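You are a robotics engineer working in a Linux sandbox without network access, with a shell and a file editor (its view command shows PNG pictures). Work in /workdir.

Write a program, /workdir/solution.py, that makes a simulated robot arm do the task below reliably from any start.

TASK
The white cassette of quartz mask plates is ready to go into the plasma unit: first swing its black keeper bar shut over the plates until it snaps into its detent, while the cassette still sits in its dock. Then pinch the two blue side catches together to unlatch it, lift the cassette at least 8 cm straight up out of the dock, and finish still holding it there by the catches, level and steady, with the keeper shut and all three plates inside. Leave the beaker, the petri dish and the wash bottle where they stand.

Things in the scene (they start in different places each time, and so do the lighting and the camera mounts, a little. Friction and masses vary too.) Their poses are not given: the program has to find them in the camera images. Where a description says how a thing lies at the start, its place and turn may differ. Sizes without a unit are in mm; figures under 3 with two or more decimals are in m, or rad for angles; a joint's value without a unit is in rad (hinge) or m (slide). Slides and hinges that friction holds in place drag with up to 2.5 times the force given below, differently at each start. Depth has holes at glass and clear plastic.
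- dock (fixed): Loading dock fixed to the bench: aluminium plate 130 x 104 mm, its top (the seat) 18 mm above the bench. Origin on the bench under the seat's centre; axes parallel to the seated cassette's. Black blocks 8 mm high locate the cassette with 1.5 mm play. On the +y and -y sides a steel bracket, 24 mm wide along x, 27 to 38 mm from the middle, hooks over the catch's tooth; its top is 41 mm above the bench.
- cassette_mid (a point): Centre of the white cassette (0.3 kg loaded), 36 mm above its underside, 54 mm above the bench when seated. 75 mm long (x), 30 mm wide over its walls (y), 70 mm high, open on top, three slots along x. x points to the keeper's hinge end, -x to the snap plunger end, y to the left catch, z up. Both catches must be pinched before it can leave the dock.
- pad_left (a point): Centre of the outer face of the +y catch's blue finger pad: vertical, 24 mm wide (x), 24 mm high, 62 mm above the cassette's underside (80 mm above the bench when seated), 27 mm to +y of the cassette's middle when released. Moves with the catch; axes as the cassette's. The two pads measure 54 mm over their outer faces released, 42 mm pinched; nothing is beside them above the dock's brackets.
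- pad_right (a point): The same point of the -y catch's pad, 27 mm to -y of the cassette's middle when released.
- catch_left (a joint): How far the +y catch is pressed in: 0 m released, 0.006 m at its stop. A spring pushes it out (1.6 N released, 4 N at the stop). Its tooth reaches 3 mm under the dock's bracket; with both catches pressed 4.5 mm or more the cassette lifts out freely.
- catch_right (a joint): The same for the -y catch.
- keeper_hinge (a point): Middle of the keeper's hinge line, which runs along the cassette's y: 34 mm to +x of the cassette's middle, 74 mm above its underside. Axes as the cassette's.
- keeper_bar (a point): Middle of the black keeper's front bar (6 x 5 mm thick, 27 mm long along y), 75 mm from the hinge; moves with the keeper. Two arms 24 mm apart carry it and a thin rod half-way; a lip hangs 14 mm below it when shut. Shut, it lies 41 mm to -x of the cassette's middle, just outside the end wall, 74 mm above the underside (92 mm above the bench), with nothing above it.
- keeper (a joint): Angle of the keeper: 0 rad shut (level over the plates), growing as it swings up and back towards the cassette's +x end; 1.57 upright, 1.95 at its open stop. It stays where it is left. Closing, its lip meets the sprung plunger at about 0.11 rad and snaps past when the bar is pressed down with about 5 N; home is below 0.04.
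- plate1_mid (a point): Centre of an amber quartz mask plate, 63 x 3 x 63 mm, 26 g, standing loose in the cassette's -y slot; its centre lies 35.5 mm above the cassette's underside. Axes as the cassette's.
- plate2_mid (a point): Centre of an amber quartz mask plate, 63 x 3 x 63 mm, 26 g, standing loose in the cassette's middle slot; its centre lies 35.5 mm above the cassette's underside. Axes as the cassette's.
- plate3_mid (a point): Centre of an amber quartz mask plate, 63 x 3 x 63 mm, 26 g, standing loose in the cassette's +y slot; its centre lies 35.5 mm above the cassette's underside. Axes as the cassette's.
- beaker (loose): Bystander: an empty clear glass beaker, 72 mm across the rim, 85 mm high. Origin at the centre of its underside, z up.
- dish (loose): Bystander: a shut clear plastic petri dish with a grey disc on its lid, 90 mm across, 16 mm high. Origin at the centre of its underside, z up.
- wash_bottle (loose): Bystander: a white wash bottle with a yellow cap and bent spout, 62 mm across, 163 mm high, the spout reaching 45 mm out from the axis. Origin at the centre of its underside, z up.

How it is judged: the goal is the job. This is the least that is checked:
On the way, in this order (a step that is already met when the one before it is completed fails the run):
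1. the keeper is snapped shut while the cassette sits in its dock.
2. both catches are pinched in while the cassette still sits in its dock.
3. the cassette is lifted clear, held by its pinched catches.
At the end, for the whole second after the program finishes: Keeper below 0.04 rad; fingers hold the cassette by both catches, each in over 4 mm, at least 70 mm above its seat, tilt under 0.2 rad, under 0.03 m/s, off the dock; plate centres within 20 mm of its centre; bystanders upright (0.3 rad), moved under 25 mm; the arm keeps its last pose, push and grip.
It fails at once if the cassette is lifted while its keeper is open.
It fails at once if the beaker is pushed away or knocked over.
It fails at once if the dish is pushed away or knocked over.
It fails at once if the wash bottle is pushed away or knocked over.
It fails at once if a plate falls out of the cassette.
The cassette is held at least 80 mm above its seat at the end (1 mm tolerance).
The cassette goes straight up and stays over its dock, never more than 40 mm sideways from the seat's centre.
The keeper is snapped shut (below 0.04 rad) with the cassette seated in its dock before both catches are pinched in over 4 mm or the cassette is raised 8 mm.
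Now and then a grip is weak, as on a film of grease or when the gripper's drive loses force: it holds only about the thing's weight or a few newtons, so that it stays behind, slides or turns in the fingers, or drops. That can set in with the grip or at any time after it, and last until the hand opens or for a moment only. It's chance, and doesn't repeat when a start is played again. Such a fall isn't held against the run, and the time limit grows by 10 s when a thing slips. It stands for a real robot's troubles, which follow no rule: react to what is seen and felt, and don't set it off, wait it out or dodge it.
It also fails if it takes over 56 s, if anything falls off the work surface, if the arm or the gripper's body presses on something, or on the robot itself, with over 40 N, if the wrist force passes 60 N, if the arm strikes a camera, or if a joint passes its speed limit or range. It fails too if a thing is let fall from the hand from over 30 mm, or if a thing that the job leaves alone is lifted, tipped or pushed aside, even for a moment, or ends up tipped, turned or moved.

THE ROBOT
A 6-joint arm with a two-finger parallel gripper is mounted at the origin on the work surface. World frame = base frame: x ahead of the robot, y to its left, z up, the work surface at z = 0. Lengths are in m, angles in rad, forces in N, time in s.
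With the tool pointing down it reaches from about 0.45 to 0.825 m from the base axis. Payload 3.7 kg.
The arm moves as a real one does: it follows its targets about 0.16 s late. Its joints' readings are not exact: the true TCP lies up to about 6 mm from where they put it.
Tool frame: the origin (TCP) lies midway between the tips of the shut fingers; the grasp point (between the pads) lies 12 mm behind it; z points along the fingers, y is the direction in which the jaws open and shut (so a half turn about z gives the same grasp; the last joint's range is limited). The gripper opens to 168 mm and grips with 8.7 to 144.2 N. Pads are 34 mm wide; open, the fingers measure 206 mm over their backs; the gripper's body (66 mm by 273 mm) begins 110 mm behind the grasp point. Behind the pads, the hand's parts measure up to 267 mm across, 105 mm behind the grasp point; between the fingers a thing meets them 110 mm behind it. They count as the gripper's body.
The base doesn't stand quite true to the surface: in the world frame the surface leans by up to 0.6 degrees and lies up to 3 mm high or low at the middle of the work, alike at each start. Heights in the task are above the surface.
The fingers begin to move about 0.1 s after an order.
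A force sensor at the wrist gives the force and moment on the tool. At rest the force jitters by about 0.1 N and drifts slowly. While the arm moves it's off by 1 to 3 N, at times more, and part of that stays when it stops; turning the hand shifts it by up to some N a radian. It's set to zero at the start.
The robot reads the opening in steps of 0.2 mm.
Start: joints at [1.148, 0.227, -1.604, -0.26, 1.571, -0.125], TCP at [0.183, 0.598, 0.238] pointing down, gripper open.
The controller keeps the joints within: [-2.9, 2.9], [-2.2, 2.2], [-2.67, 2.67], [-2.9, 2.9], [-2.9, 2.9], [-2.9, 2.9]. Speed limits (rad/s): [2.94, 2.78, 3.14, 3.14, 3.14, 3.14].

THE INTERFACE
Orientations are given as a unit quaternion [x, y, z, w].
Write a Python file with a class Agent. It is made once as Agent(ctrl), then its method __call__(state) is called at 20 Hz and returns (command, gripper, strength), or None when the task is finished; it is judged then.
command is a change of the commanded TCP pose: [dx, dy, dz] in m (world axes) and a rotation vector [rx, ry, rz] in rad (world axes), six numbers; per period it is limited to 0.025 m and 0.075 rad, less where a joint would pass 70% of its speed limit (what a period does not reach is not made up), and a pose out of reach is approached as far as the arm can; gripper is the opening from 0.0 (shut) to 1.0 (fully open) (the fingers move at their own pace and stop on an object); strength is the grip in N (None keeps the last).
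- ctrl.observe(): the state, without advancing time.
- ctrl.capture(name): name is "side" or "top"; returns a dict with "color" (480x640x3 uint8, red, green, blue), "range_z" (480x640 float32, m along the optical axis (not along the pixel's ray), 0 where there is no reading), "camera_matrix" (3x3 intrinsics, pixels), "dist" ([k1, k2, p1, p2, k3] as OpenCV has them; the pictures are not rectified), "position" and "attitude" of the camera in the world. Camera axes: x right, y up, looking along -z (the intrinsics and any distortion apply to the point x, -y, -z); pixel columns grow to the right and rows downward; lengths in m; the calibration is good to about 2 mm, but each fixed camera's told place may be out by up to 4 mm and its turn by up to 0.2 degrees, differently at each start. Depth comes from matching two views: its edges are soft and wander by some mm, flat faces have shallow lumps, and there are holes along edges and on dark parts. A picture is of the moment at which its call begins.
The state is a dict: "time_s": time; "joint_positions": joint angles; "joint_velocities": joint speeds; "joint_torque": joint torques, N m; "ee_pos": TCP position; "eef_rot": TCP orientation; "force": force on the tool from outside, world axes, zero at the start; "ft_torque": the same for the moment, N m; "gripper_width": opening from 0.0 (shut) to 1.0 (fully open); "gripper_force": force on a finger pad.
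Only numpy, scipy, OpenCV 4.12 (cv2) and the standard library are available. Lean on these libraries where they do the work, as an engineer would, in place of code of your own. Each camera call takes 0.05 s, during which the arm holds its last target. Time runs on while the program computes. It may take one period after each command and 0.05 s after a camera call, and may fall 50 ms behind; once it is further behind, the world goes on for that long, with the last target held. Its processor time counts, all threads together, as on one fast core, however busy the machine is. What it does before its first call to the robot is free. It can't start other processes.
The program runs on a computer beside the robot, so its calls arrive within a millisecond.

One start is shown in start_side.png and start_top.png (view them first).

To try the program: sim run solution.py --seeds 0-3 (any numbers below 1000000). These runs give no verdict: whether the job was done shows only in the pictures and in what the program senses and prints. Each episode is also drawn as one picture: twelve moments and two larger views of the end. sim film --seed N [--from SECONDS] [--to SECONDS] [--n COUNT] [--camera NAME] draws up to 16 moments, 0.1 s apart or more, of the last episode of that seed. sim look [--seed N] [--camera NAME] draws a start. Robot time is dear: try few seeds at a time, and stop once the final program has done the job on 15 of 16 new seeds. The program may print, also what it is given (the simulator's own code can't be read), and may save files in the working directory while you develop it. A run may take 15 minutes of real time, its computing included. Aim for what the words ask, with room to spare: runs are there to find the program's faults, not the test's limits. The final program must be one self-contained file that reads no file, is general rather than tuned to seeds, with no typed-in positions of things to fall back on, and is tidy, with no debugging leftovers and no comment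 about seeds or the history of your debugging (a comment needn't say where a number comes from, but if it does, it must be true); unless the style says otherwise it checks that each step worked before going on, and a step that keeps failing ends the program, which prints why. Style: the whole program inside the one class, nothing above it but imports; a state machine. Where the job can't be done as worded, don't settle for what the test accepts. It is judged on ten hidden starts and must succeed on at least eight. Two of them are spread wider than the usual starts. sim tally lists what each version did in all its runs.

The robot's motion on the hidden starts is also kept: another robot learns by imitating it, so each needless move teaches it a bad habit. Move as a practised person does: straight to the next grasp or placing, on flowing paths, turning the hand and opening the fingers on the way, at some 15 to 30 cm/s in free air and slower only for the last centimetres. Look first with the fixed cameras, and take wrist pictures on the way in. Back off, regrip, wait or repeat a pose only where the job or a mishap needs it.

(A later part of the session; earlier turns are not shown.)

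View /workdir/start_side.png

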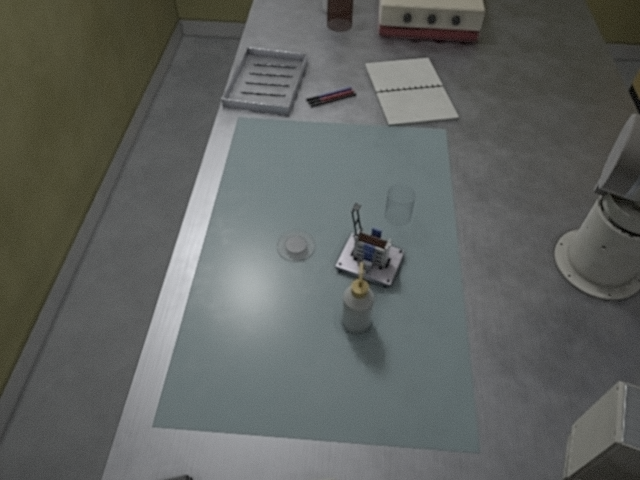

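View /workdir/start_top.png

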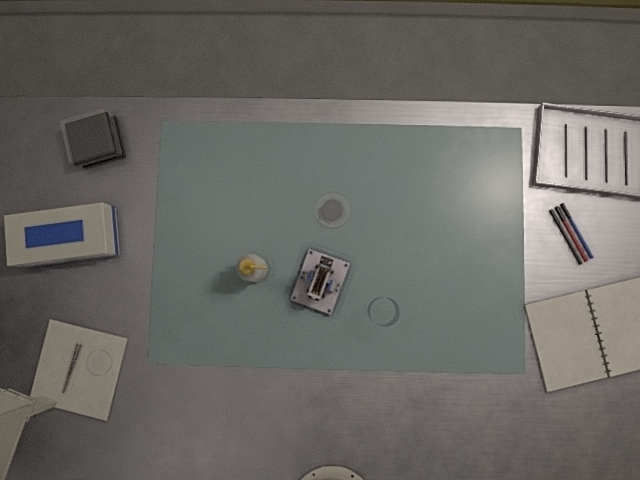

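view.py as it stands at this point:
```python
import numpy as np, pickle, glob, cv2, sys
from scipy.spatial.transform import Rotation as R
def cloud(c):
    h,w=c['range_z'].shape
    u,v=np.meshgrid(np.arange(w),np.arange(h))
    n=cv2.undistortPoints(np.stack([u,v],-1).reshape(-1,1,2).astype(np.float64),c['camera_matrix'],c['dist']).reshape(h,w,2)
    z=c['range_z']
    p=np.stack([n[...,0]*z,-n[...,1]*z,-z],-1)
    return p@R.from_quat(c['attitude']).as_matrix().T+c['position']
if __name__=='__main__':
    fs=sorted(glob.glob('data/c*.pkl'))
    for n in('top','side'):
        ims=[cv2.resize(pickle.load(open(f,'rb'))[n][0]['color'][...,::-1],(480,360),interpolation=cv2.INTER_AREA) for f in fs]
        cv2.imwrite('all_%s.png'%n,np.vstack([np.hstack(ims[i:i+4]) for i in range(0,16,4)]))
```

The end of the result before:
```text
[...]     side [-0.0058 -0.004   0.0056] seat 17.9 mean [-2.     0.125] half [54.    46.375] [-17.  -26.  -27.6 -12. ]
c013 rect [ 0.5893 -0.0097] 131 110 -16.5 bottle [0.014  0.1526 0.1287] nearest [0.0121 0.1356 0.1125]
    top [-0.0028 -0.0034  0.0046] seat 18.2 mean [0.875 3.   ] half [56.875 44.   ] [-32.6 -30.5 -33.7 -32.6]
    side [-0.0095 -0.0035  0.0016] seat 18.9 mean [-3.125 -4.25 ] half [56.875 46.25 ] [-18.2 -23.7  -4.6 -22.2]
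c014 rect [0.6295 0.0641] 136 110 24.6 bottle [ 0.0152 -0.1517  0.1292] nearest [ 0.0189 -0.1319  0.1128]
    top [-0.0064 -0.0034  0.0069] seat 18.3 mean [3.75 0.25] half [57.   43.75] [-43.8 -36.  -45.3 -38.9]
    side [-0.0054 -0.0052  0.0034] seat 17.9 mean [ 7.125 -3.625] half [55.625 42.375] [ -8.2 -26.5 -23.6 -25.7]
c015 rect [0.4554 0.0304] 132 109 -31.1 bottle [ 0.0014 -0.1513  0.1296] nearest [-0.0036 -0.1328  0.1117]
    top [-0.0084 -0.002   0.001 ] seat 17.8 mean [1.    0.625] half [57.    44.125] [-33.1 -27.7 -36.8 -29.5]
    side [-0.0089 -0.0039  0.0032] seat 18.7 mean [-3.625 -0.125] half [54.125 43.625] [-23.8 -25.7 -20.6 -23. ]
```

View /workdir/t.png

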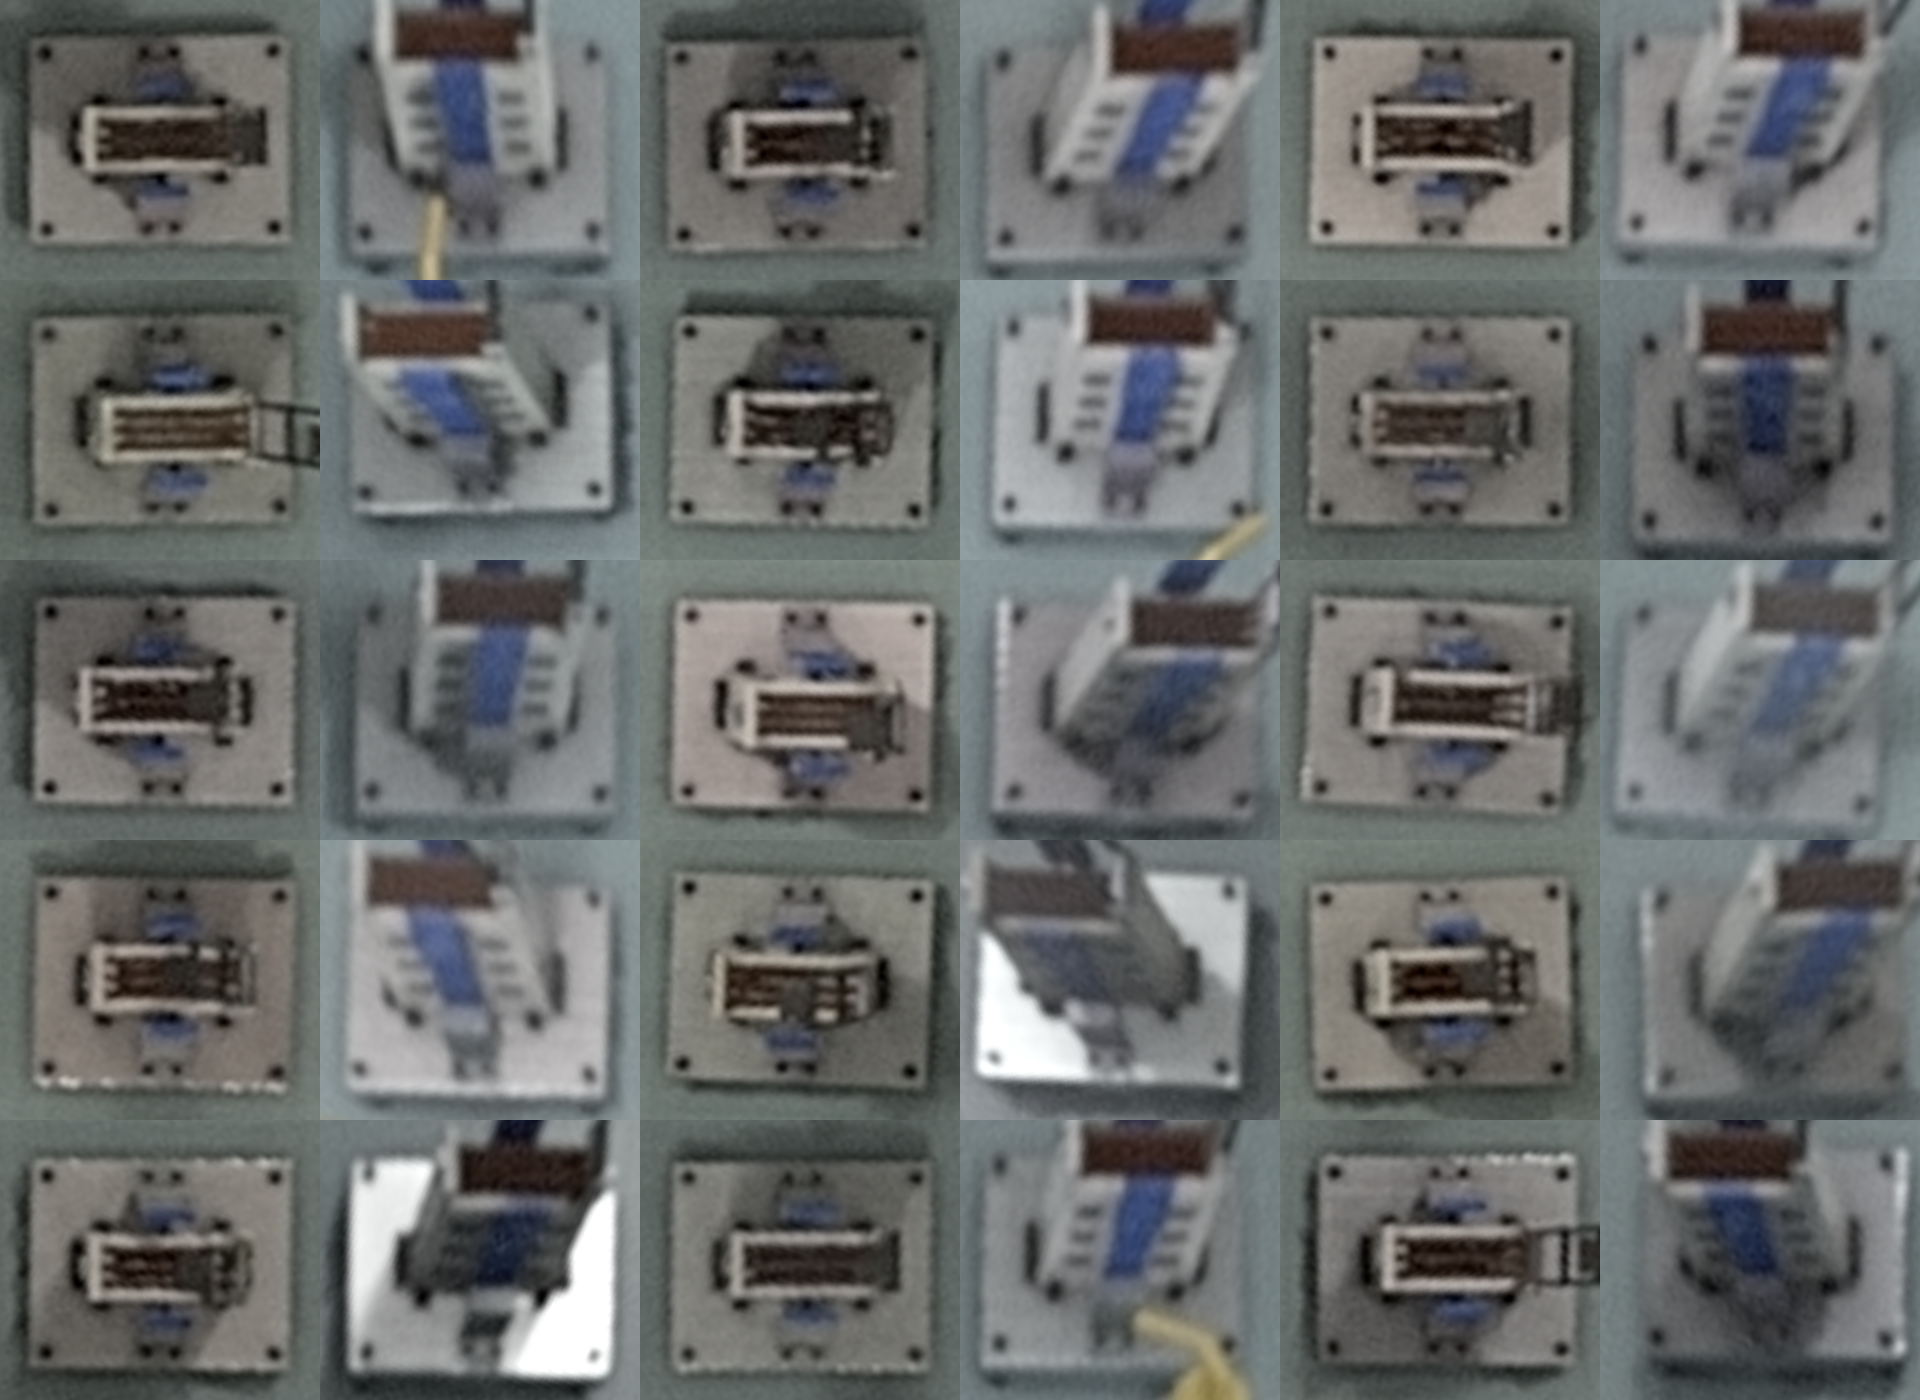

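```bash
cd /workdir; cat > v1.py <<'E'
import cv2
import numpy as np
from scipy import ndimage
from scipy.interpolate import PchipInterpolator
from scipy.spatial import cKDTree
from scipy.spatial.transform import Rotation


class Base:
    DT = 0.05
    SEAT = 0.018
    PLATE = np.array([0.130, 0.104])
    SCREWS = np.array([[0.057, 0.044], [0.057, -0.044], [-0.057, 0.044], [-0.057, -0.044]])
    HINGE = np.array([0.034, 0.0, 0.092])
    KEEPER = 0.075

    def look(self, name):
        view = self.ctrl.capture(name)
        view["axes"] = Rotation.from_quat(view["attitude"]).as_matrix() * [1, -1, -1]
        return view

    @staticmethod
    def project(view, points):
        local = (points.reshape(-1, 3) - view["position"]) @ view["axes"]
        xy = local[:, :2] / local[:, 2:]
        k1, k2, p1, p2, k3 = view["dist"]
        r2 = np.sum(xy ** 2, axis=1, keepdims=True)
        xy = xy * (1 + r2 * (k1 + r2 * (k2 + r2 * k3))) + 2 * xy * (xy @ [p2, p1])[:, None] + r2 * [p2, p1]
        K = view["camera_matrix"]
        return (xy @ K[:2, :2].T + K[:2, 2]).reshape(*points.shape[:-1], 2)

    def sample(self, view, image, points):
        uv = self.project(view, points)
        return ndimage.map_coordinates(image, [uv[..., 1], uv[..., 0]], order=1, mode="nearest")

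    def cloud(self, view):
        depth = view["range_z"]
        K = view["camera_matrix"]
        rays = cv2.initInverseRectificationMap(K, view["dist"], np.eye(3), np.eye(3), depth.shape[::-1], cv2.CV_32FC2)[0]
        depth = np.where(depth > 0, depth, np.nan)[..., None]
        return np.dstack([rays * depth, depth]) @ view["axes"].T + view["position"]

    @staticmethod
    def fit_bench(cloud):
        p = cloud[::4, ::4].reshape(-1, 3)
        reach = np.hypot(p[:, 0], p[:, 1])
        p = p[(reach > 0.3) & (reach < 0.85) & (abs(p[:, 2]) < 0.025)]
        rows = np.c_[p[:, :2], np.ones(len(p))]
        keep = np.ones(len(p), bool)
        for band in (0.008, 0.005, 0.004, 0.004):
            plane = np.linalg.lstsq(rows[keep], p[keep, 2], rcond=None)[0]
            keep = abs(rows @ plane - p[:, 2]) < band
        return plane

    def find_plate(self, view):
        cloud = view["cloud"]
        height = cloud[..., 2] - cloud[..., :2] @ view["bench"][:2] - view["bench"][2]
        level = (abs(height - self.SEAT) < 0.009).astype(np.uint8)
        labels, _ = ndimage.label(cv2.morphologyEx(level, cv2.MORPH_OPEN, np.ones((3, 3))))
        best, found = 0.04, None
        for index, box in enumerate(ndimage.find_objects(labels), 1):
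            points = cloud[box][labels[box] == index]
            if len(points) < 400:
                continue
            centre, size, turn = cv2.minAreaRect(points[:, :2].astype(np.float32))
            tall = (np.linalg.norm(cloud[box][..., :2] - centre, axis=-1) < 0.045) & (height[box] > 0.055)
            misfit = np.abs(np.sort(size)[::-1] - self.PLATE).sum()
            if misfit < best and tall.sum() > 40:
                best, found = misfit, (np.array(centre), np.radians(turn + 90 * (size[0] < size[1])))
        return found

    def fit_screws(self, view, centre, yaw, shift, turn):
        grey = np.log(view["color"].mean(axis=2, dtype=np.float32) + 5)
        spots = cv2.morphologyEx(cv2.GaussianBlur(grey, (0, 0), 0.7), cv2.MORPH_BLACKHAT, np.ones((7, 7)))
        spots = np.sqrt(np.maximum(cv2.GaussianBlur(spots, (0, 0), 0.7), 0))
        seat = view["bench"] @ [*centre, 1] + self.SEAT
        pose = np.array([*centre, yaw])
        for span in np.array([[shift, shift, turn], [0.0015, 0.0015, 0.015]]):
            steps = np.linspace(-1, 1, 21)
            poses = pose + span * np.stack(np.meshgrid(steps, steps, steps[::2]), -1).reshape(-1, 3)
            xy = (poses[:, :1] + 1j * poses[:, 1:2]) + np.exp(1j * poses[:, 2:]) * (self.SCREWS @ [1, 1j])
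            score = self.sample(view, spots, np.stack([xy.real, xy.imag, np.full(xy.shape, seat)], -1)).mean(axis=1)
            pose = poses[np.argmax(score)]
        return np.array([*pose[:2], seat - self.SEAT]), pose[2], score.max()

    def keeper_shape(self, angle):
        arms = [(r, y, 0) for r in np.linspace(0.015, 0.070, 12) for y in (-0.012, 0.012)]
        head = [(self.KEEPER, y, h) for y in np.linspace(-0.009, 0.009, 4) for h in (0, -0.005, -0.010)]
        return self.HINGE + Rotation.from_euler("y", angle).apply(np.array(arms + head) * [-1, 1, 1])

    def find_keeper(self, views, yaw):
        side = views[1]
        grey = np.log(side["color"].mean(axis=2, dtype=np.float32) + 5)
        dark = cv2.GaussianBlur(cv2.morphologyEx(grey, cv2.MORPH_BLACKHAT, np.ones((11, 11))), (0, 0), 0.7)
        angles = np.arange(0, 1.96, 0.025)
        shapes = np.array([self.keeper_shape(a) for a in angles])
        seen = np.vstack([v["cloud"].reshape(-1, 3) - v["origin"] for v in views])
        seen = seen[(seen[:, 2] > 0.08) & (np.hypot(seen[:, 0], seen[:, 1]) < 0.09)]
        high = seen[seen[:, 2] > 0.100]
        fits = []
        for heading in (yaw, yaw + np.pi):
            turned = shapes @ Rotation.from_euler("z", heading).as_matrix().T
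            darkness = self.sample(side, dark, turned + side["origin"]).mean(axis=1)
            explained = [np.sum(cKDTree(s).query(high)[0] < 0.008) / (len(high) + 10) for s in turned]
            score = darkness + 0.5 * np.array(explained)
            i=np.argmax(score)
            fits.append((score.max(), heading, angles[i], darkness[i], explained[i]))
        return sorted(fits)[::-1]

    def survey(self):
        views = [self.look("top"), self.look("side")]
        for view in views:
            view["cloud"] = self.cloud(view)
            view["bench"] = self.fit_bench(view["cloud"])
        top, side = views
        centre, yaw = self.find_plate(top)
        top["origin"], yaw, s1 = self.fit_screws(top, centre, yaw, 0.008, 0.08)
        side["origin"], y2, s2 = self.fit_screws(side, top["origin"][:2], yaw, 0.014, 0.01)
        fits = self.find_keeper(views, yaw)
        self.views=views
        self.origin = (top["origin"] + side["origin"]) / 2
        self.yaw = (fits[0][1]+np.pi)%(2*np.pi)-np.pi
        self.angle = fits[0][2]
        print(self.origin, (side["origin"]-top["origin"])*1000, np.array([self.yaw,y2-yaw,s1,s2]), np.array(fits)[:,[0,2,3,4]].ravel())
E
cat > t1.py <<'E'
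from v1 import *
import pickle,glob,time
np.set_printoptions(precision=3,suppress=True,linewidth=200)
class C:
    def capture(s,n): return dict(s.d[n][s.i])
tiles=[]
for f in sorted(glob.glob('data/c*.pkl')):
    b=Base();b.ctrl=C();b.ctrl.d=pickle.load(open(f,'rb'));b.ctrl.i=0
    t=time.process_time();b.survey();t=time.process_time()-t
    for v in b.views:
        u0=b.project(v,v['origin']+[0,0,.07]).astype(int)-48
        im=cv2.resize(v['color'][u0[1]:u0[1]+96,u0[0]:u0[0]+96,::-1],None,fx=3,fy=3,interpolation=cv2.INTER_CUBIC)
        pts=np.vstack([b.keeper_shape(b.angle)[::3],np.c_[b.SCREWS,[.018]*4]])
        for p in b.project(v,Rotation.from_euler('z',b.yaw).apply(pts)+v['origin']): cv2.circle(im,tuple(((p-u0+.5)*3).astype(int)),1,(0,0,255),-1)
        tiles.append(im)
print(t)
tiles+=[tiles[0]*0]*4
cv2.imwrite('t.png',np.vstack([np.hstack(tiles[i:i+6]) for i in range(0,36,6)]))
from view import cloud
print(np.nanmax(abs(cloud(v)-v['cloud'])))
E
python t1.py
```

View /workdir/t.png

```text
[0.537 0.028 0.004] [-1.4    2.     1.544] [0.085 0.016 0.719 0.642] [0.866 1.675 0.535 0.662 0.401 0.1   0.388 0.026]
[ 0.607 -0.021  0.   ] [ 0.95   2.    -2.807] [-0.491 -0.008  0.751  0.67 ] [0.901 1.25  0.645 0.512 0.51  0.975 0.338 0.344]
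[ 0.467 -0.009  0.006] [-6.7   0.5  -4.12] [-0.584 -0.016  0.762  0.548] [0.815 1.65  0.53  0.57  0.421 0.025 0.416 0.01 ]
[0.57  0.195 0.001] [ 2.65  -8.25  -0.663] [0.532 0.013 0.679 0.654] [0.86  1.875 0.618 0.484 0.516 0.225 0.44  0.151]
[0.572 0.07  0.002] [ 1.25  -1.7   -0.546] [-0.26   0.019  0.778  0.626] [0.9   1.1   0.647 0.505 0.442 0.075 0.4   0.085]
Traceback (most recent call last):
  File "/workdir/t1.py", line 9, in <module>
    t=time.process_time();b.survey();t=time.process_time()-t
                          ~~~~~~~~^^
  File "/workdir/v1.py", line 116, in survey
    centre, yaw = self.find_plate(top)
    ^^^^^^^^^^^
TypeError: cannot unpack non-iterable NoneType object
```

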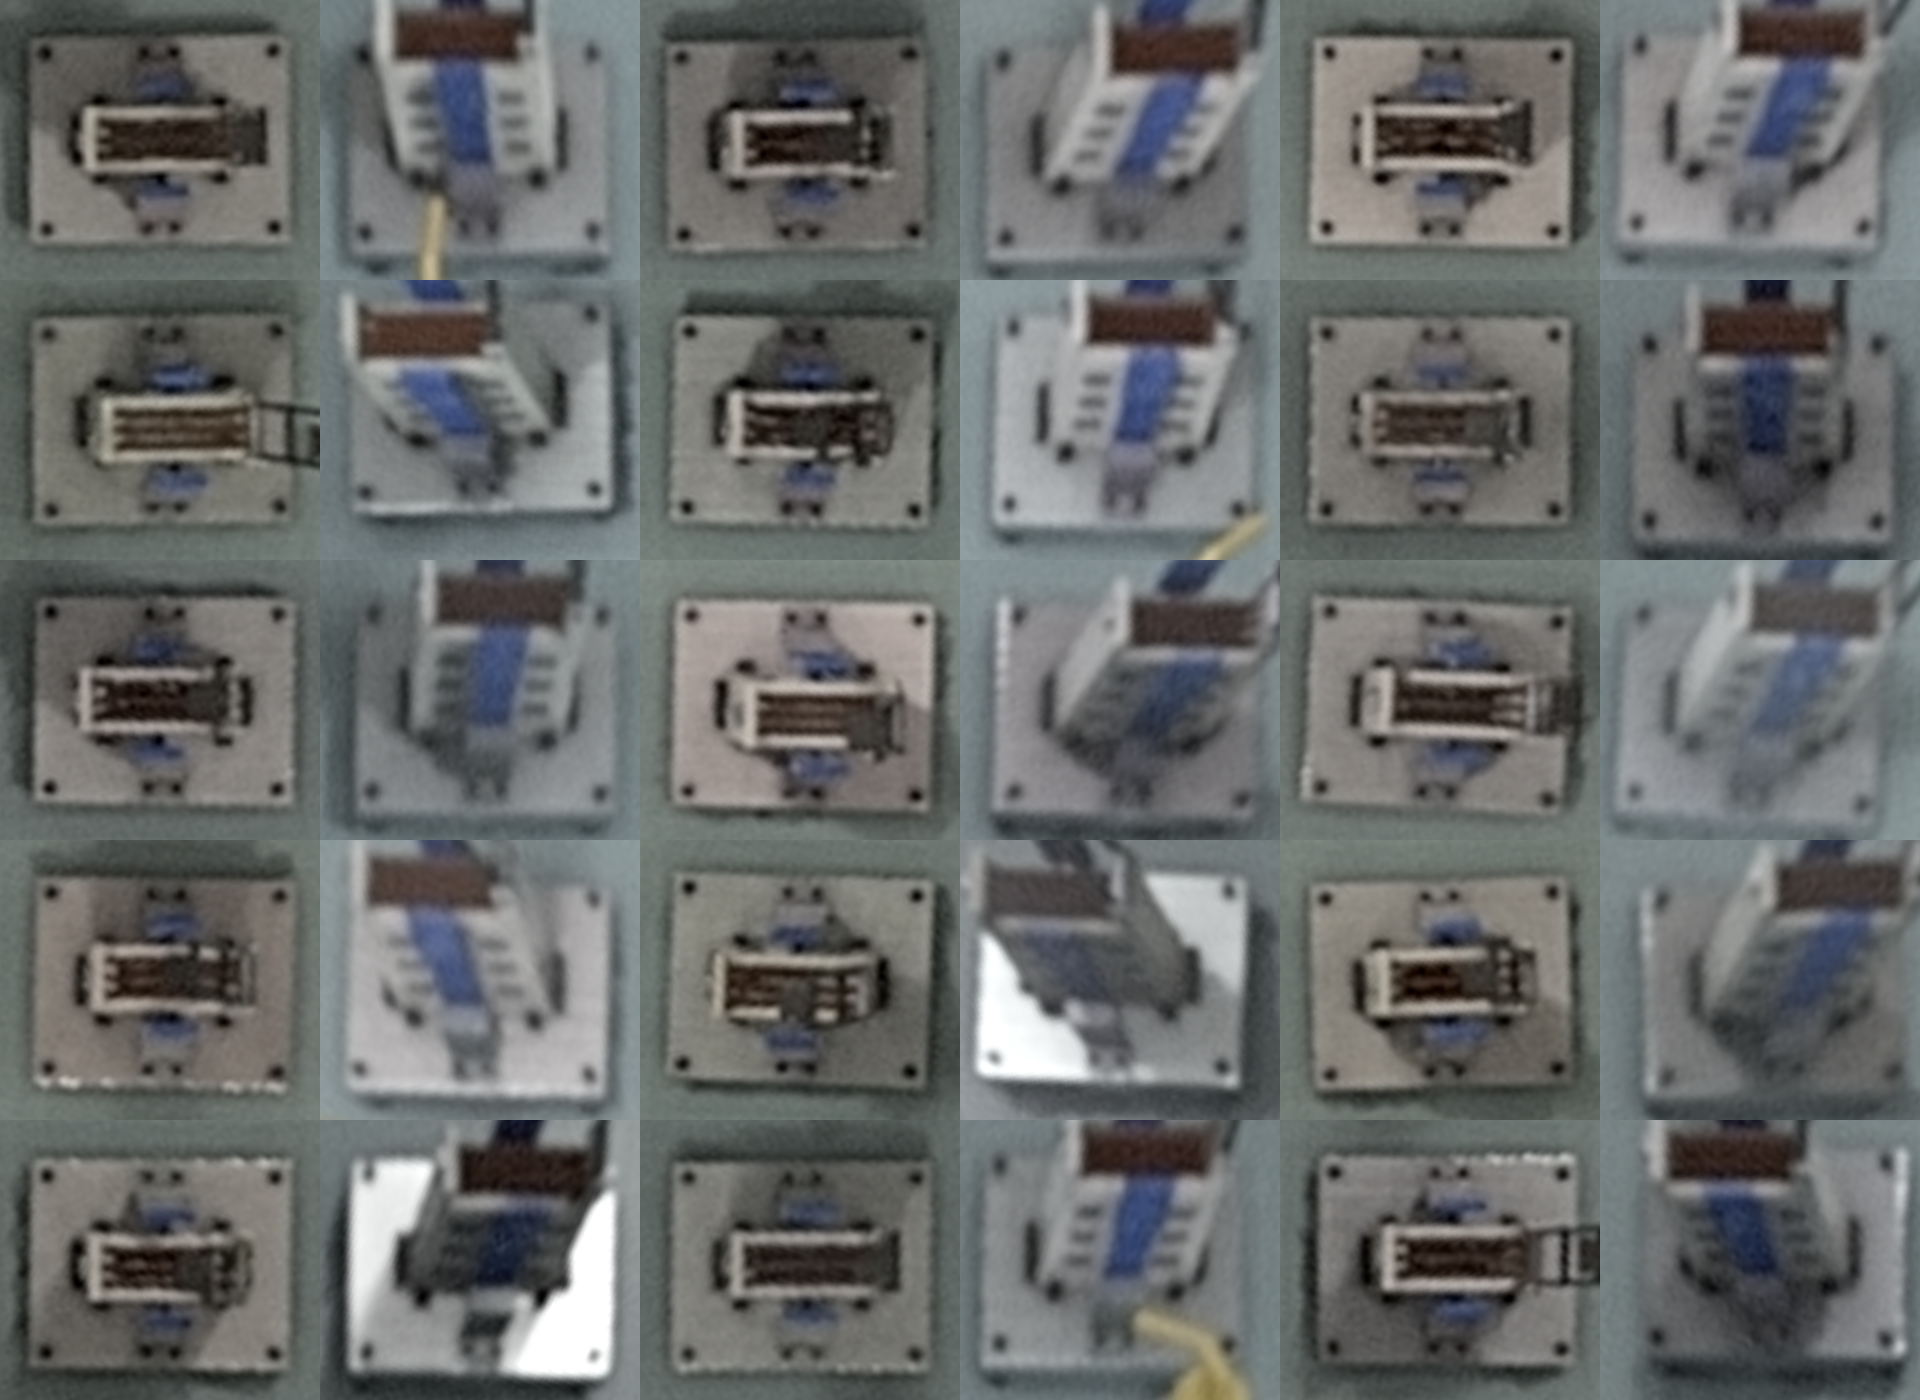

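```bash
cd /workdir; python - <<'E'
s=open('v1.py').read()
a=s.index('    def find_plate');b=s.index('    def fit_screws')
s=s[:a]+'''    def find_plate(self, view):
        cell, corner, size = 0.004, np.array([0.2, -0.6]), (200, 300)
        p = view["cloud"].reshape(-1, 3)
        index = (p[:, :2] - corner) / cell + 0.5
        inside = np.all((index >= 0) & (index < size), axis=1)
        p, index = p[inside], index[inside].astype(int)
        height = np.full(size, np.nan, np.float32)
        height[index[:, 0], index[:, 1]] = p[:, 2] - p[:, :2] @ view["bench"][:2] - view["bench"][2]
        level = (abs(height - self.SEAT) < 0.008).astype(np.float32) - (height < 0.009)
        tall = cv2.blur(((height > 0.055) & (height < 0.17)).astype(np.float32), (13, 13)) > 0.08
        grid = cell * (np.arange(-26, 27)[:, None] + 1j * np.arange(-26, 27))
        fits = []
        for yaw in np.arange(0, np.pi, np.pi / 30):
            local = grid * np.exp(-1j * yaw)
            outside = np.maximum(abs(local.real) - self.PLATE[0] / 2, abs(local.imag) - self.PLATE[1] / 2)
            kernel = -np.sign(outside) * (abs(outside) < 0.014)
            score = cv2.filter2D(level, -1, kernel / abs(kernel).sum()) * tall
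            peak = np.unravel_index(np.argmax(score), size)
            fits.append((score[peak], yaw, peak))
        score, yaw, peak = max(fits)
        print('%.2f'%score,end=' ')
        return (corner + cell * np.array(peak), yaw) if score > 0.55 else None

'''+s[b:]
s=s.replace("0.008, 0.08)","0.008, 0.1)")
open('v1.py','w').write(s)
E
python t1.py
```

View /workdir/t.png

```text
0.83 [0.537 0.028 0.004] [-1.25   2.15   1.555] [0.085 0.016 0.719 0.641] [0.867 1.675 0.536 0.662 0.401 0.1   0.388 0.026]
0.85 [ 0.606 -0.021  0.   ] [ 1.55   1.85  -2.803] [-0.482 -0.019  0.751  0.671] [0.91  1.25  0.654 0.512 0.512 0.975 0.337 0.35 ]
0.81 [ 0.467 -0.009  0.006] [-6.7    0.45  -4.123] [-0.582 -0.016  0.761  0.549] [0.814 1.65  0.529 0.57  0.422 0.025 0.417 0.01 ]
0.78 [0.57  0.195 0.001] [ 2.65  -8.25  -0.652] [0.532 0.013 0.678 0.654] [0.859 1.875 0.617 0.484 0.516 0.225 0.441 0.151]
0.86 [0.572 0.07  0.002] [ 1.25  -1.55  -0.535] [-0.26   0.019  0.779  0.625] [0.895 1.1   0.647 0.495 0.442 0.075 0.4   0.085]
0.84 [0.524 0.049 0.007] [ 2.3    5.15  -0.914] [-0.154  0.008  0.718  0.684] [0.885 1.425 0.582 0.607 0.417 0.675 0.345 0.143]
0.86 [0.435 0.036 0.005] [ 2.05   0.9   -3.296] [-0.328  0.001  0.778  0.566] [0.817 1.525 0.554 0.526 0.349 0.525 0.27  0.158]
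0.81 [ 0.689  0.021 -0.001] [ 3.1   -1.55  -4.011] [-0.51  -0.005  0.703  0.571] [0.754 1.275 0.521 0.464 0.46  0.95  0.303 0.312]
0.74 [ 0.674 -0.057 -0.   ] [-2.95   2.8   -0.507] [-0.425 -0.011  0.681  0.507] [0.709 1.7   0.41  0.596 0.307 0.    0.307 0.   ]
0.83 [ 0.576  0.012 -0.001] [-2.35   0.    -6.676] [0.325 0.025 0.746 0.518] [0.709 1.15  0.505 0.407 0.485 1.125 0.31  0.35 ]
0.82 [0.429 0.111 0.006] [ 5.3   14.    -2.468] [0.348 0.025 0.83  0.529] [0.461 1.3   0.335 0.253 0.415 0.45  0.332 0.167]
0.83 [ 0.599 -0.07   0.004] [ 8.4  -3.75 -4.76] [-0.567  0.025  0.694  0.566] [0.671 1.175 0.385 0.571 0.437 1.05  0.258 0.357]
0.84 [0.578 0.06  0.001] [-10.6    7.45   7.79] [2.763 0.009 0.781 0.473] [0.811 0.    0.811 0.    0.761 1.425 0.53  0.462]
0.81 [ 0.588 -0.009  0.003] [-4.55  -3.75  -3.343] [-0.282  0.013  0.706  0.499] [0.982 1.525 0.635 0.693 0.438 0.525 0.359 0.158]
0.76 [0.635 0.064 0.004] [ 5.    -3.4   -3.641] [0.436 0.02  0.744 0.556] [0.542 1.85  0.305 0.474 0.39  0.2   0.39  0.   ]
0.79 [0.454 0.03  0.003] [-4.5    0.5    2.169] [-0.544 -0.025  0.67   0.598] [0.771 1.8   0.511 0.519 0.523 0.025 0.518 0.01 ]
0.9193221200000004
1.542803846898977e-07
```

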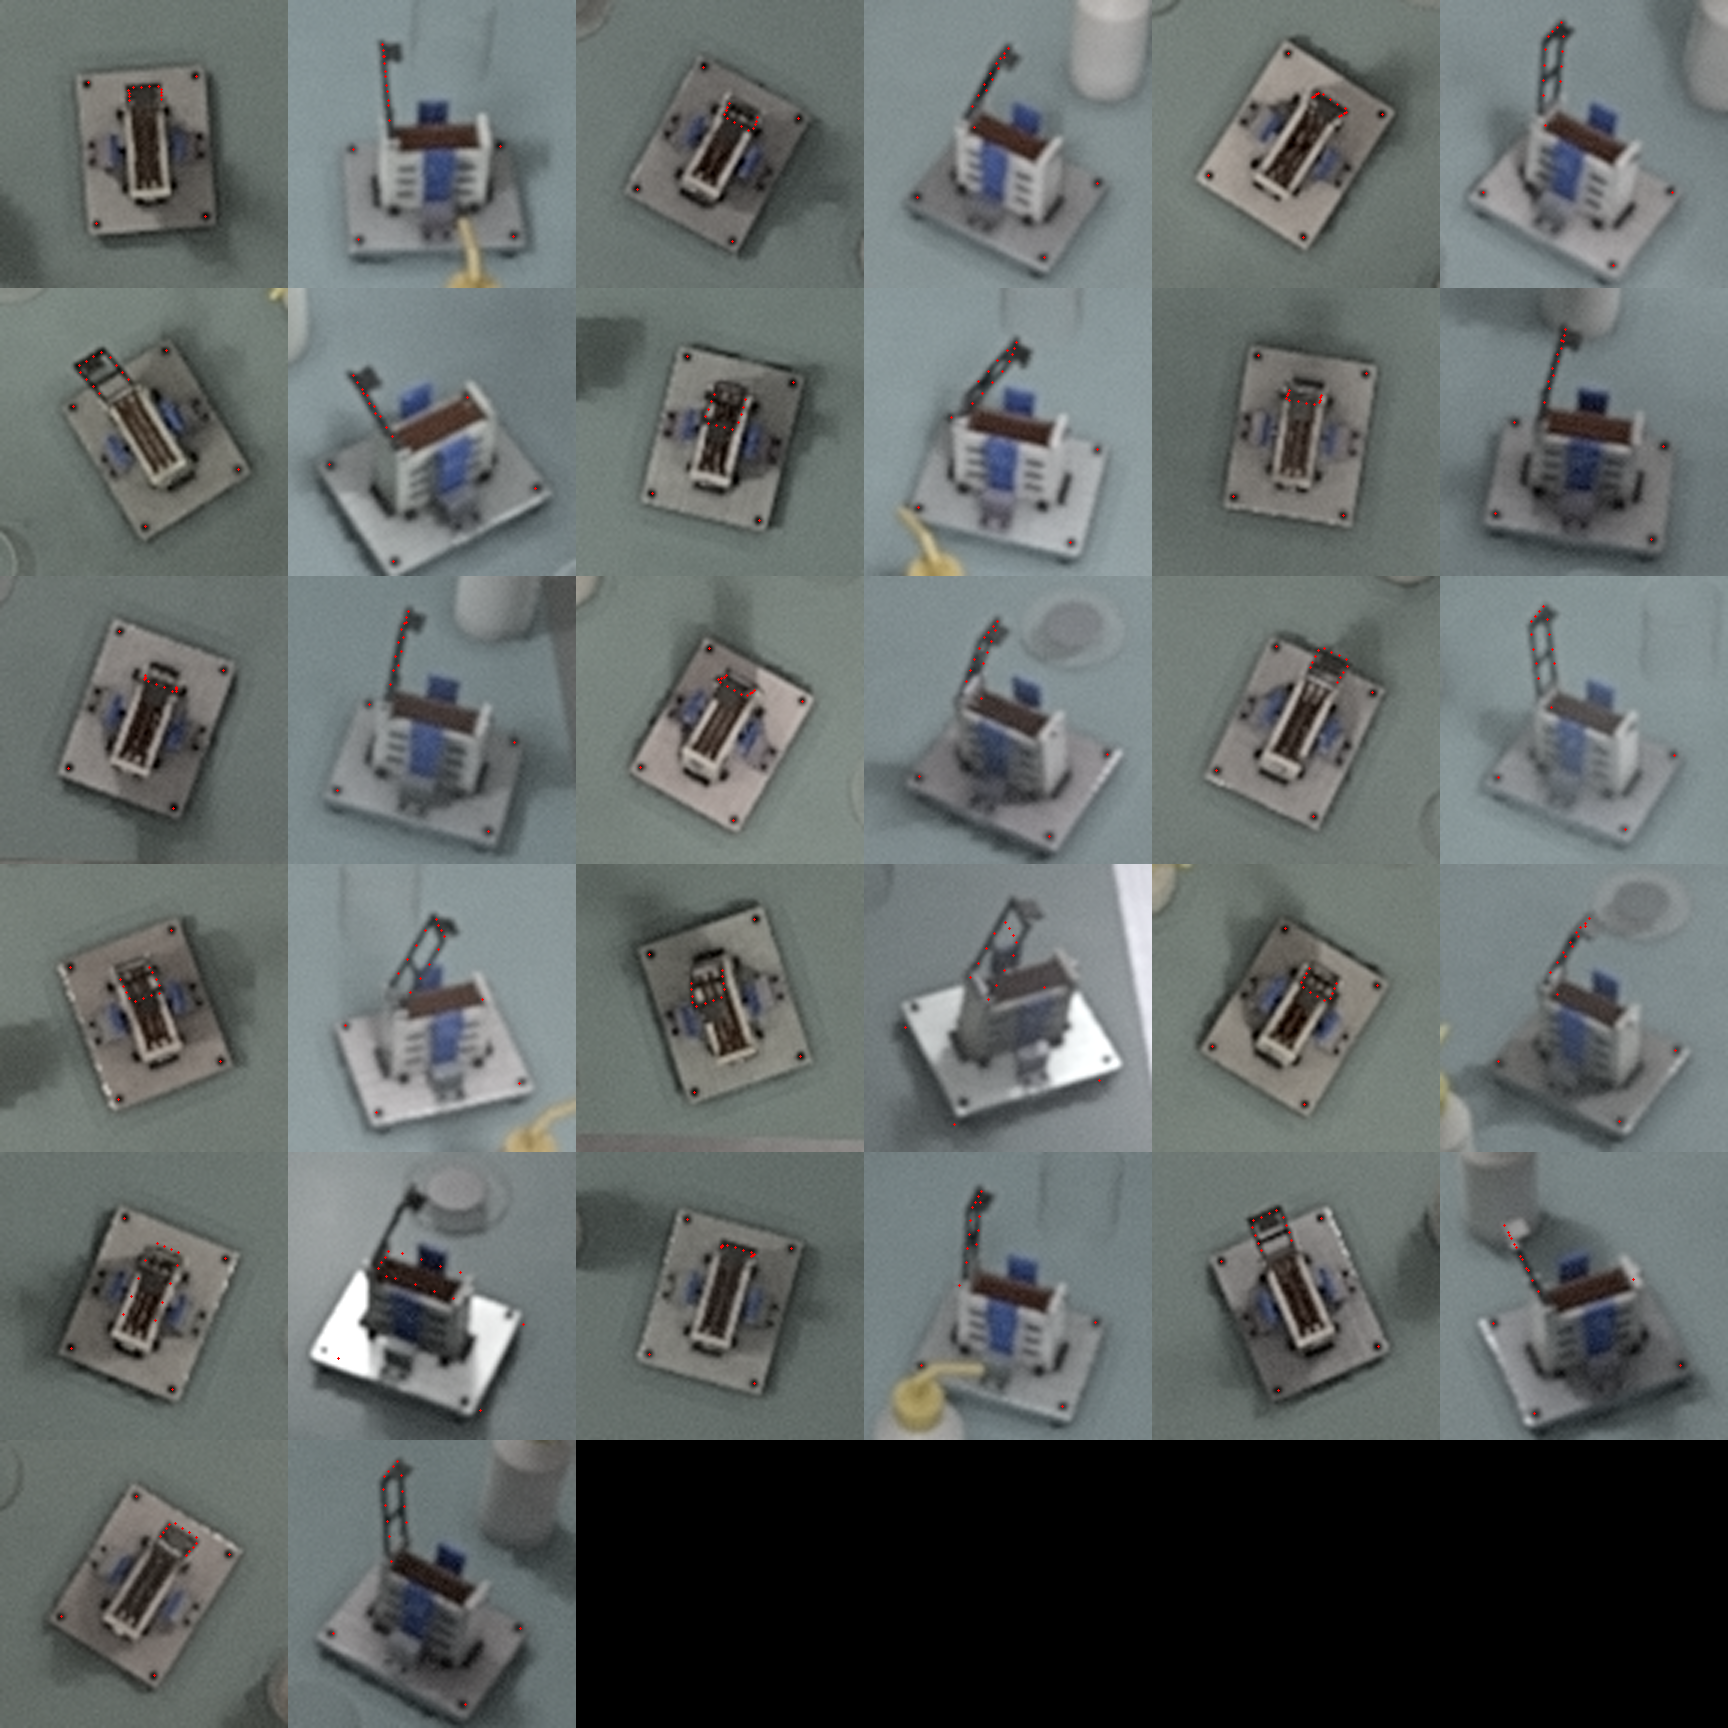

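```bash
cd /workdir; cat > v1.py <<'E'
import cv2
import numpy as np
from scipy import ndimage
from scipy.interpolate import PchipInterpolator
from scipy.spatial.distance import cdist
from scipy.spatial.transform import Rotation


class Base:
    DT = 0.05
    SEAT = 0.018
    PLATE = np.array([0.130, 0.104])
    SCREWS = np.array([0.057 + 0.044j, 0.057 - 0.044j, -0.057 + 0.044j, -0.057 - 0.044j])
    HINGE = np.array([0.034, 0.0, 0.092])
    KEEPER = 0.075
    rays={}

    def look(self, name):
        """Take a picture and add its points in the world and its log brightness."""
        view = self.ctrl.capture(name)
        view["axes"] = Rotation.from_quat(view["attitude"]).as_matrix() * [1, -1, -1]
        depth = view["range_z"]
        if name not in self.rays:
            self.rays[name] = cv2.initInverseRectificationMap(
                view["camera_matrix"], view["dist"], np.eye(3), np.eye(3), depth.shape[::-1], cv2.CV_32FC2)[0]
        local = cv2.merge([self.rays[name][..., 0] * depth, self.rays[name][..., 1] * depth, depth])
        world = cv2.transform(local, np.c_[view["axes"], view["position"]])
        view["points"] = world[(depth > 0) & (abs(world[..., 2] - 0.12) < 0.15)]
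        view["grey"] = np.log(cv2.cvtColor(view["color"], cv2.COLOR_RGB2GRAY) + np.float32(5))
        return view

    @staticmethod
    def project(view, points):
        local = (points.reshape(-1, 3) - view["position"]) @ view["axes"]
        pixels = cv2.projectPoints(local, np.zeros(3), np.zeros(3), view["camera_matrix"], view["dist"])[0]
        return pixels.reshape(*points.shape[:-1], 2)

    def sample(self, view, image, points):
        uv = self.project(view, points)
        return ndimage.map_coordinates(image, [uv[..., 1], uv[..., 0]], order=1, mode="nearest")

    @staticmethod
    def fit_bench(points):
        p = points[::17]
        reach = np.hypot(p[:, 0], p[:, 1])
        p = p[(reach > 0.3) & (reach < 0.85) & (abs(p[:, 2]) < 0.025)]
        rows = np.c_[p[:, :2], np.ones(len(p))]
        keep = np.ones(len(p), bool)
        for band in (0.008, 0.005, 0.004, 0.004):
            plane = np.linalg.lstsq(rows[keep], p[keep, 2], rcond=None)[0]
            keep = abs(rows @ plane - p[:, 2]) < band
        return plane

    def find_plate(self, view, centre, span, cell, yaws):
        corner, size = centre - span, int(2 * span / cell)
        p = view["points"]
        p = p[(abs(p[:, 0] - centre[0]) < span - cell) & (abs(p[:, 1] - centre[1]) < span - cell)]
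        index = np.rint((p[:, :2] - corner) / cell).astype(int)
        height = np.full((size, size), np.nan, np.float32)
        height[index[:, 0], index[:, 1]] = p[:, 2] - p[:, :2] @ view["bench"][:2] - view["bench"][2]
        level = (abs(height - self.SEAT) < 0.008).astype(np.float32) - (height < 0.009)
        tall = cv2.blur(((height > 0.055) & (height < 0.17)).astype(np.float32), (int(0.06 / cell),) * 2) > 0.05
        steps = cell * np.arange(-int(0.1 / cell), int(0.1 / cell) + 1)
        fits = []
        for yaw in yaws:
            local = (steps[:, None] + 1j * steps) * np.exp(-1j * yaw)
            outside = np.maximum(abs(local.real) - self.PLATE[0] / 2, abs(local.imag) - self.PLATE[1] / 2)
            kernel = -np.sign(outside) * (abs(outside) < 0.014)
            score = cv2.filter2D(level, -1, kernel / abs(kernel).sum()) * tall
            peak = np.unravel_index(np.argmax(score), score.shape)
            fits.append((score[peak], yaw, peak))
        score, yaw, peak = max(fits)
        return corner + cell * np.array(peak), yaw, score

    def fit_screws(self, view, centre, yaw, turn):
        grey = cv2.GaussianBlur(view["grey"], (0, 0), 0.7)
        ring = abs(np.hypot(*np.mgrid[-3:4, -3:4]) - 2.5) < 0.45
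        spots = cv2.GaussianBlur(np.maximum(cv2.erode(grey, ring.astype(np.uint8)) - grey, 0), (0, 0), 1.0)
        bench = view["bench"] @ [*centre, 1]
        pose = np.array([*centre, yaw])
        steps = np.linspace(-1, 1, 9)
        grid = np.stack(np.meshgrid(steps, steps, steps), -1).reshape(-1, 3)
        for scale in (1, 0.25):
            poses = pose + scale * grid * [0.007, 0.007, turn]
            xy = (poses[:, :1] + 1j * poses[:, 1:2]) + np.exp(1j * poses[:, 2:]) * self.SCREWS
            screws = np.stack([xy.real, xy.imag, np.full(xy.shape, bench + self.SEAT)], -1)
            score = np.sqrt(self.sample(view, spots, screws)).mean(axis=1)
            pose = poses[np.argmax(score)]
        return np.array([*pose[:2], bench]), pose[2], score.max()

    def keeper_shape(self, angle):
        arms = [(r, y, 0) for r in np.linspace(0.015, 0.070, 12) for y in (-0.012, 0.012)]
        head = [(self.KEEPER, y, h) for y in np.linspace(-0.009, 0.009, 4) for h in (0, -0.005, -0.010)]
        return self.HINGE + Rotation.from_euler("y", angle).apply(np.array(arms + head) * [-1, 1, 1])

    def find_keeper(self, views, yaw):
        side = views[1]
        dark = cv2.GaussianBlur(cv2.morphologyEx(side["grey"], cv2.MORPH_BLACKHAT, np.ones((11, 11))), (0, 0), 0.7)
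        angles = np.arange(0.4, 1.96, 0.025)
        shapes = np.array([self.keeper_shape(a) for a in angles])
        high = np.vstack([v["points"][v["points"][:, 2] > v["origin"][2] + 0.1] - v["origin"] for v in views])
        high = high[np.hypot(high[:, 0], high[:, 1]) < 0.08]
        fits = []
        for heading in (yaw, yaw + np.pi):
            turned = shapes @ Rotation.from_euler("z", heading).as_matrix().T
            darkness = self.sample(side, dark, turned + side["origin"]).mean(axis=1)
            explained = [np.sum(cdist(high, s).min(axis=1) < 0.008) / (len(high) + 10) for s in turned]
            score = darkness + np.array(explained)
            i=np.argmax(score)
            fits.append((score.max(), heading, angles[i], darkness[i], explained[i]))
        return sorted(fits)[::-1]

    def survey(self):
        views = [self.look("top"), self.look("side")]
        for view in views:
            view["bench"] = self.fit_bench(view["points"])
        top, side = views
        centre, yaw, sc = self.find_plate(top, np.array([0.6,0]),0.5,0.005,np.arange(0,np.pi,np.pi/24))
        centre, yaw, _ = self.find_plate(top, centre,0.11,0.0025,yaw+np.linspace(-.1,.1,7))
        top["origin"], yaw1, s1 = self.fit_screws(top, centre, yaw, 0.06)
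        c2,_,sc2=self.find_plate(side, centre,0.11,0.0025,[yaw1])
        side["origin"], y2, s2 = self.fit_screws(side, c2, yaw1, 0.0)
        fits = self.find_keeper(views, yaw1)
        self.views=views
        self.origin = (top["origin"] + side["origin"]) / 2
        self.yaw = (fits[0][1]+np.pi)%(2*np.pi)-np.pi
        self.angle = fits[0][2]
        print(self.origin, ((side["origin"]-top["origin"])*1000).round(1),(np.r_[top['origin'][:2]-centre,side['origin'][:2]-c2]*1000).round(1), np.array([self.yaw,yaw1-yaw,sc,sc2,s1,s2]), np.array(fits)[:,[0,2]].ravel())
E
sed -i 's/np.c_\[b.SCREWS,/np.c_[b.SCREWS.real,b.SCREWS.imag,/; /^from view/d; /nanmax/d' t1.py; python t1.py;  OMP_NUM_THREADS=1 python t1.py | tail -1
```

```text
[0.538 0.028 0.004] [-0.7  1.3  1.5] [ 0.4 -0.4  2.2  0.9] [ 0.086 -0.045  0.8    0.441  0.403  0.299] [1.198 1.675 0.428 0.4  ]
[ 0.607 -0.021  0.   ] [ 2.1  1.2 -2.8] [-1.8  3.1 -2.2  1.8] [-0.489 -0.03   0.785  0.412  0.385  0.225] [1.172 1.225 0.701 0.975]
[ 0.467 -0.009  0.006] [-5.7  0.9 -3.9] [0.  0.4 1.7 1.3] [-0.584  0.004  0.79   0.453  0.403  0.198] [1.14  1.65  0.414 0.4  ]
[0.57  0.195 0.001] [ 1.7 -9.1 -0.6] [ 1.3 -0.4  3.1  0.4] [ 0.531 -0.026  0.772  0.512  0.359  0.221] [1.097 1.9   0.376 0.4  ]
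[0.572 0.071 0.002] [ 1.7 -1.2 -0.6] [1.3 1.3 3.1 2.6] [-0.261  0.034  0.816  0.435  0.427  0.26 ] [1.162 1.075 0.596 1.125]
[0.524 0.049 0.007] [ 2.1  4.7 -0.9] [ 0.9 -0.4  0.4  1.8] [-0.153 -0.022  0.84   0.5    0.373  0.321] [1.19  1.45  0.491 0.65 ]
[0.435 0.036 0.005] [ 2.1  0.4 -3.3] [1.7 0.9 1.3 1.3] [-0.328  0.     0.798  0.494  0.429  0.251] [1.085 1.525 0.423 0.525]
[ 0.689  0.021 -0.001] [ 3.4 -2.1 -3.9] [ 2.2 -0.4  3.1  0. ] [-0.509  0.015  0.82   0.452  0.384  0.201] [1.003 1.25  0.629 0.975]
[ 0.674 -0.057 -0.   ] [-2.5  3.4 -0.4] [0.4 1.3 0.4 2.2] [-0.426  0.034  0.726  0.407  0.344  0.162] [1.03  1.675 0.248 0.475]
[ 0.575  0.012 -0.001] [-3.8 -0.8 -6.6] [ 2.2 -0.4  0.9  1.3] [0.332 0.004 0.774 0.453 0.384 0.182] [0.901 1.15  0.673 1.075]
[0.426 0.101 0.006] [-1.9 -4.  -2.4] [1.7 0.9 4.8 4.4] [0.345 0.019 0.774 0.467 0.45  0.191] [0.889 1.25  0.466 1.   ]
[ 0.599 -0.071  0.004] [ 8.8 -3.3 -4.7] [-0.4  0.9  0.9  2.6] [-0.557 -0.034  0.839  0.395  0.38   0.183] [0.969 1.15  0.615 1.05 ]
[0.583 0.057 0.001] [-0.6  0.6  7.8] [ 0.9  1.3 -2.2  4.4] [-0.381  0.011  0.833  0.464  0.419  0.125] [1.45  1.275 0.857 0.975]
[ 0.588 -0.009  0.003] [-5.3 -4.1 -3.2] [0.4 2.6 2.6 3.5] [-0.284  0.011  0.825  0.373  0.363  0.216] [1.299 1.525 0.525 0.5  ]
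[0.635 0.064 0.004] [ 4.1 -3.1 -3.6] [2.6 0.4 1.8 4.8] [0.437 0.011 0.77  0.47  0.407 0.228] [0.802 1.875 0.286 0.4  ]
[0.455 0.03  0.003] [-2.8  0.6  2.2] [-0.9  0.   1.3  3.1] [-0.546  0.011  0.78   0.449  0.355  0.222] [1.122 1.75  0.388 0.4  ]
0.35548040599999986
0.357341398
```

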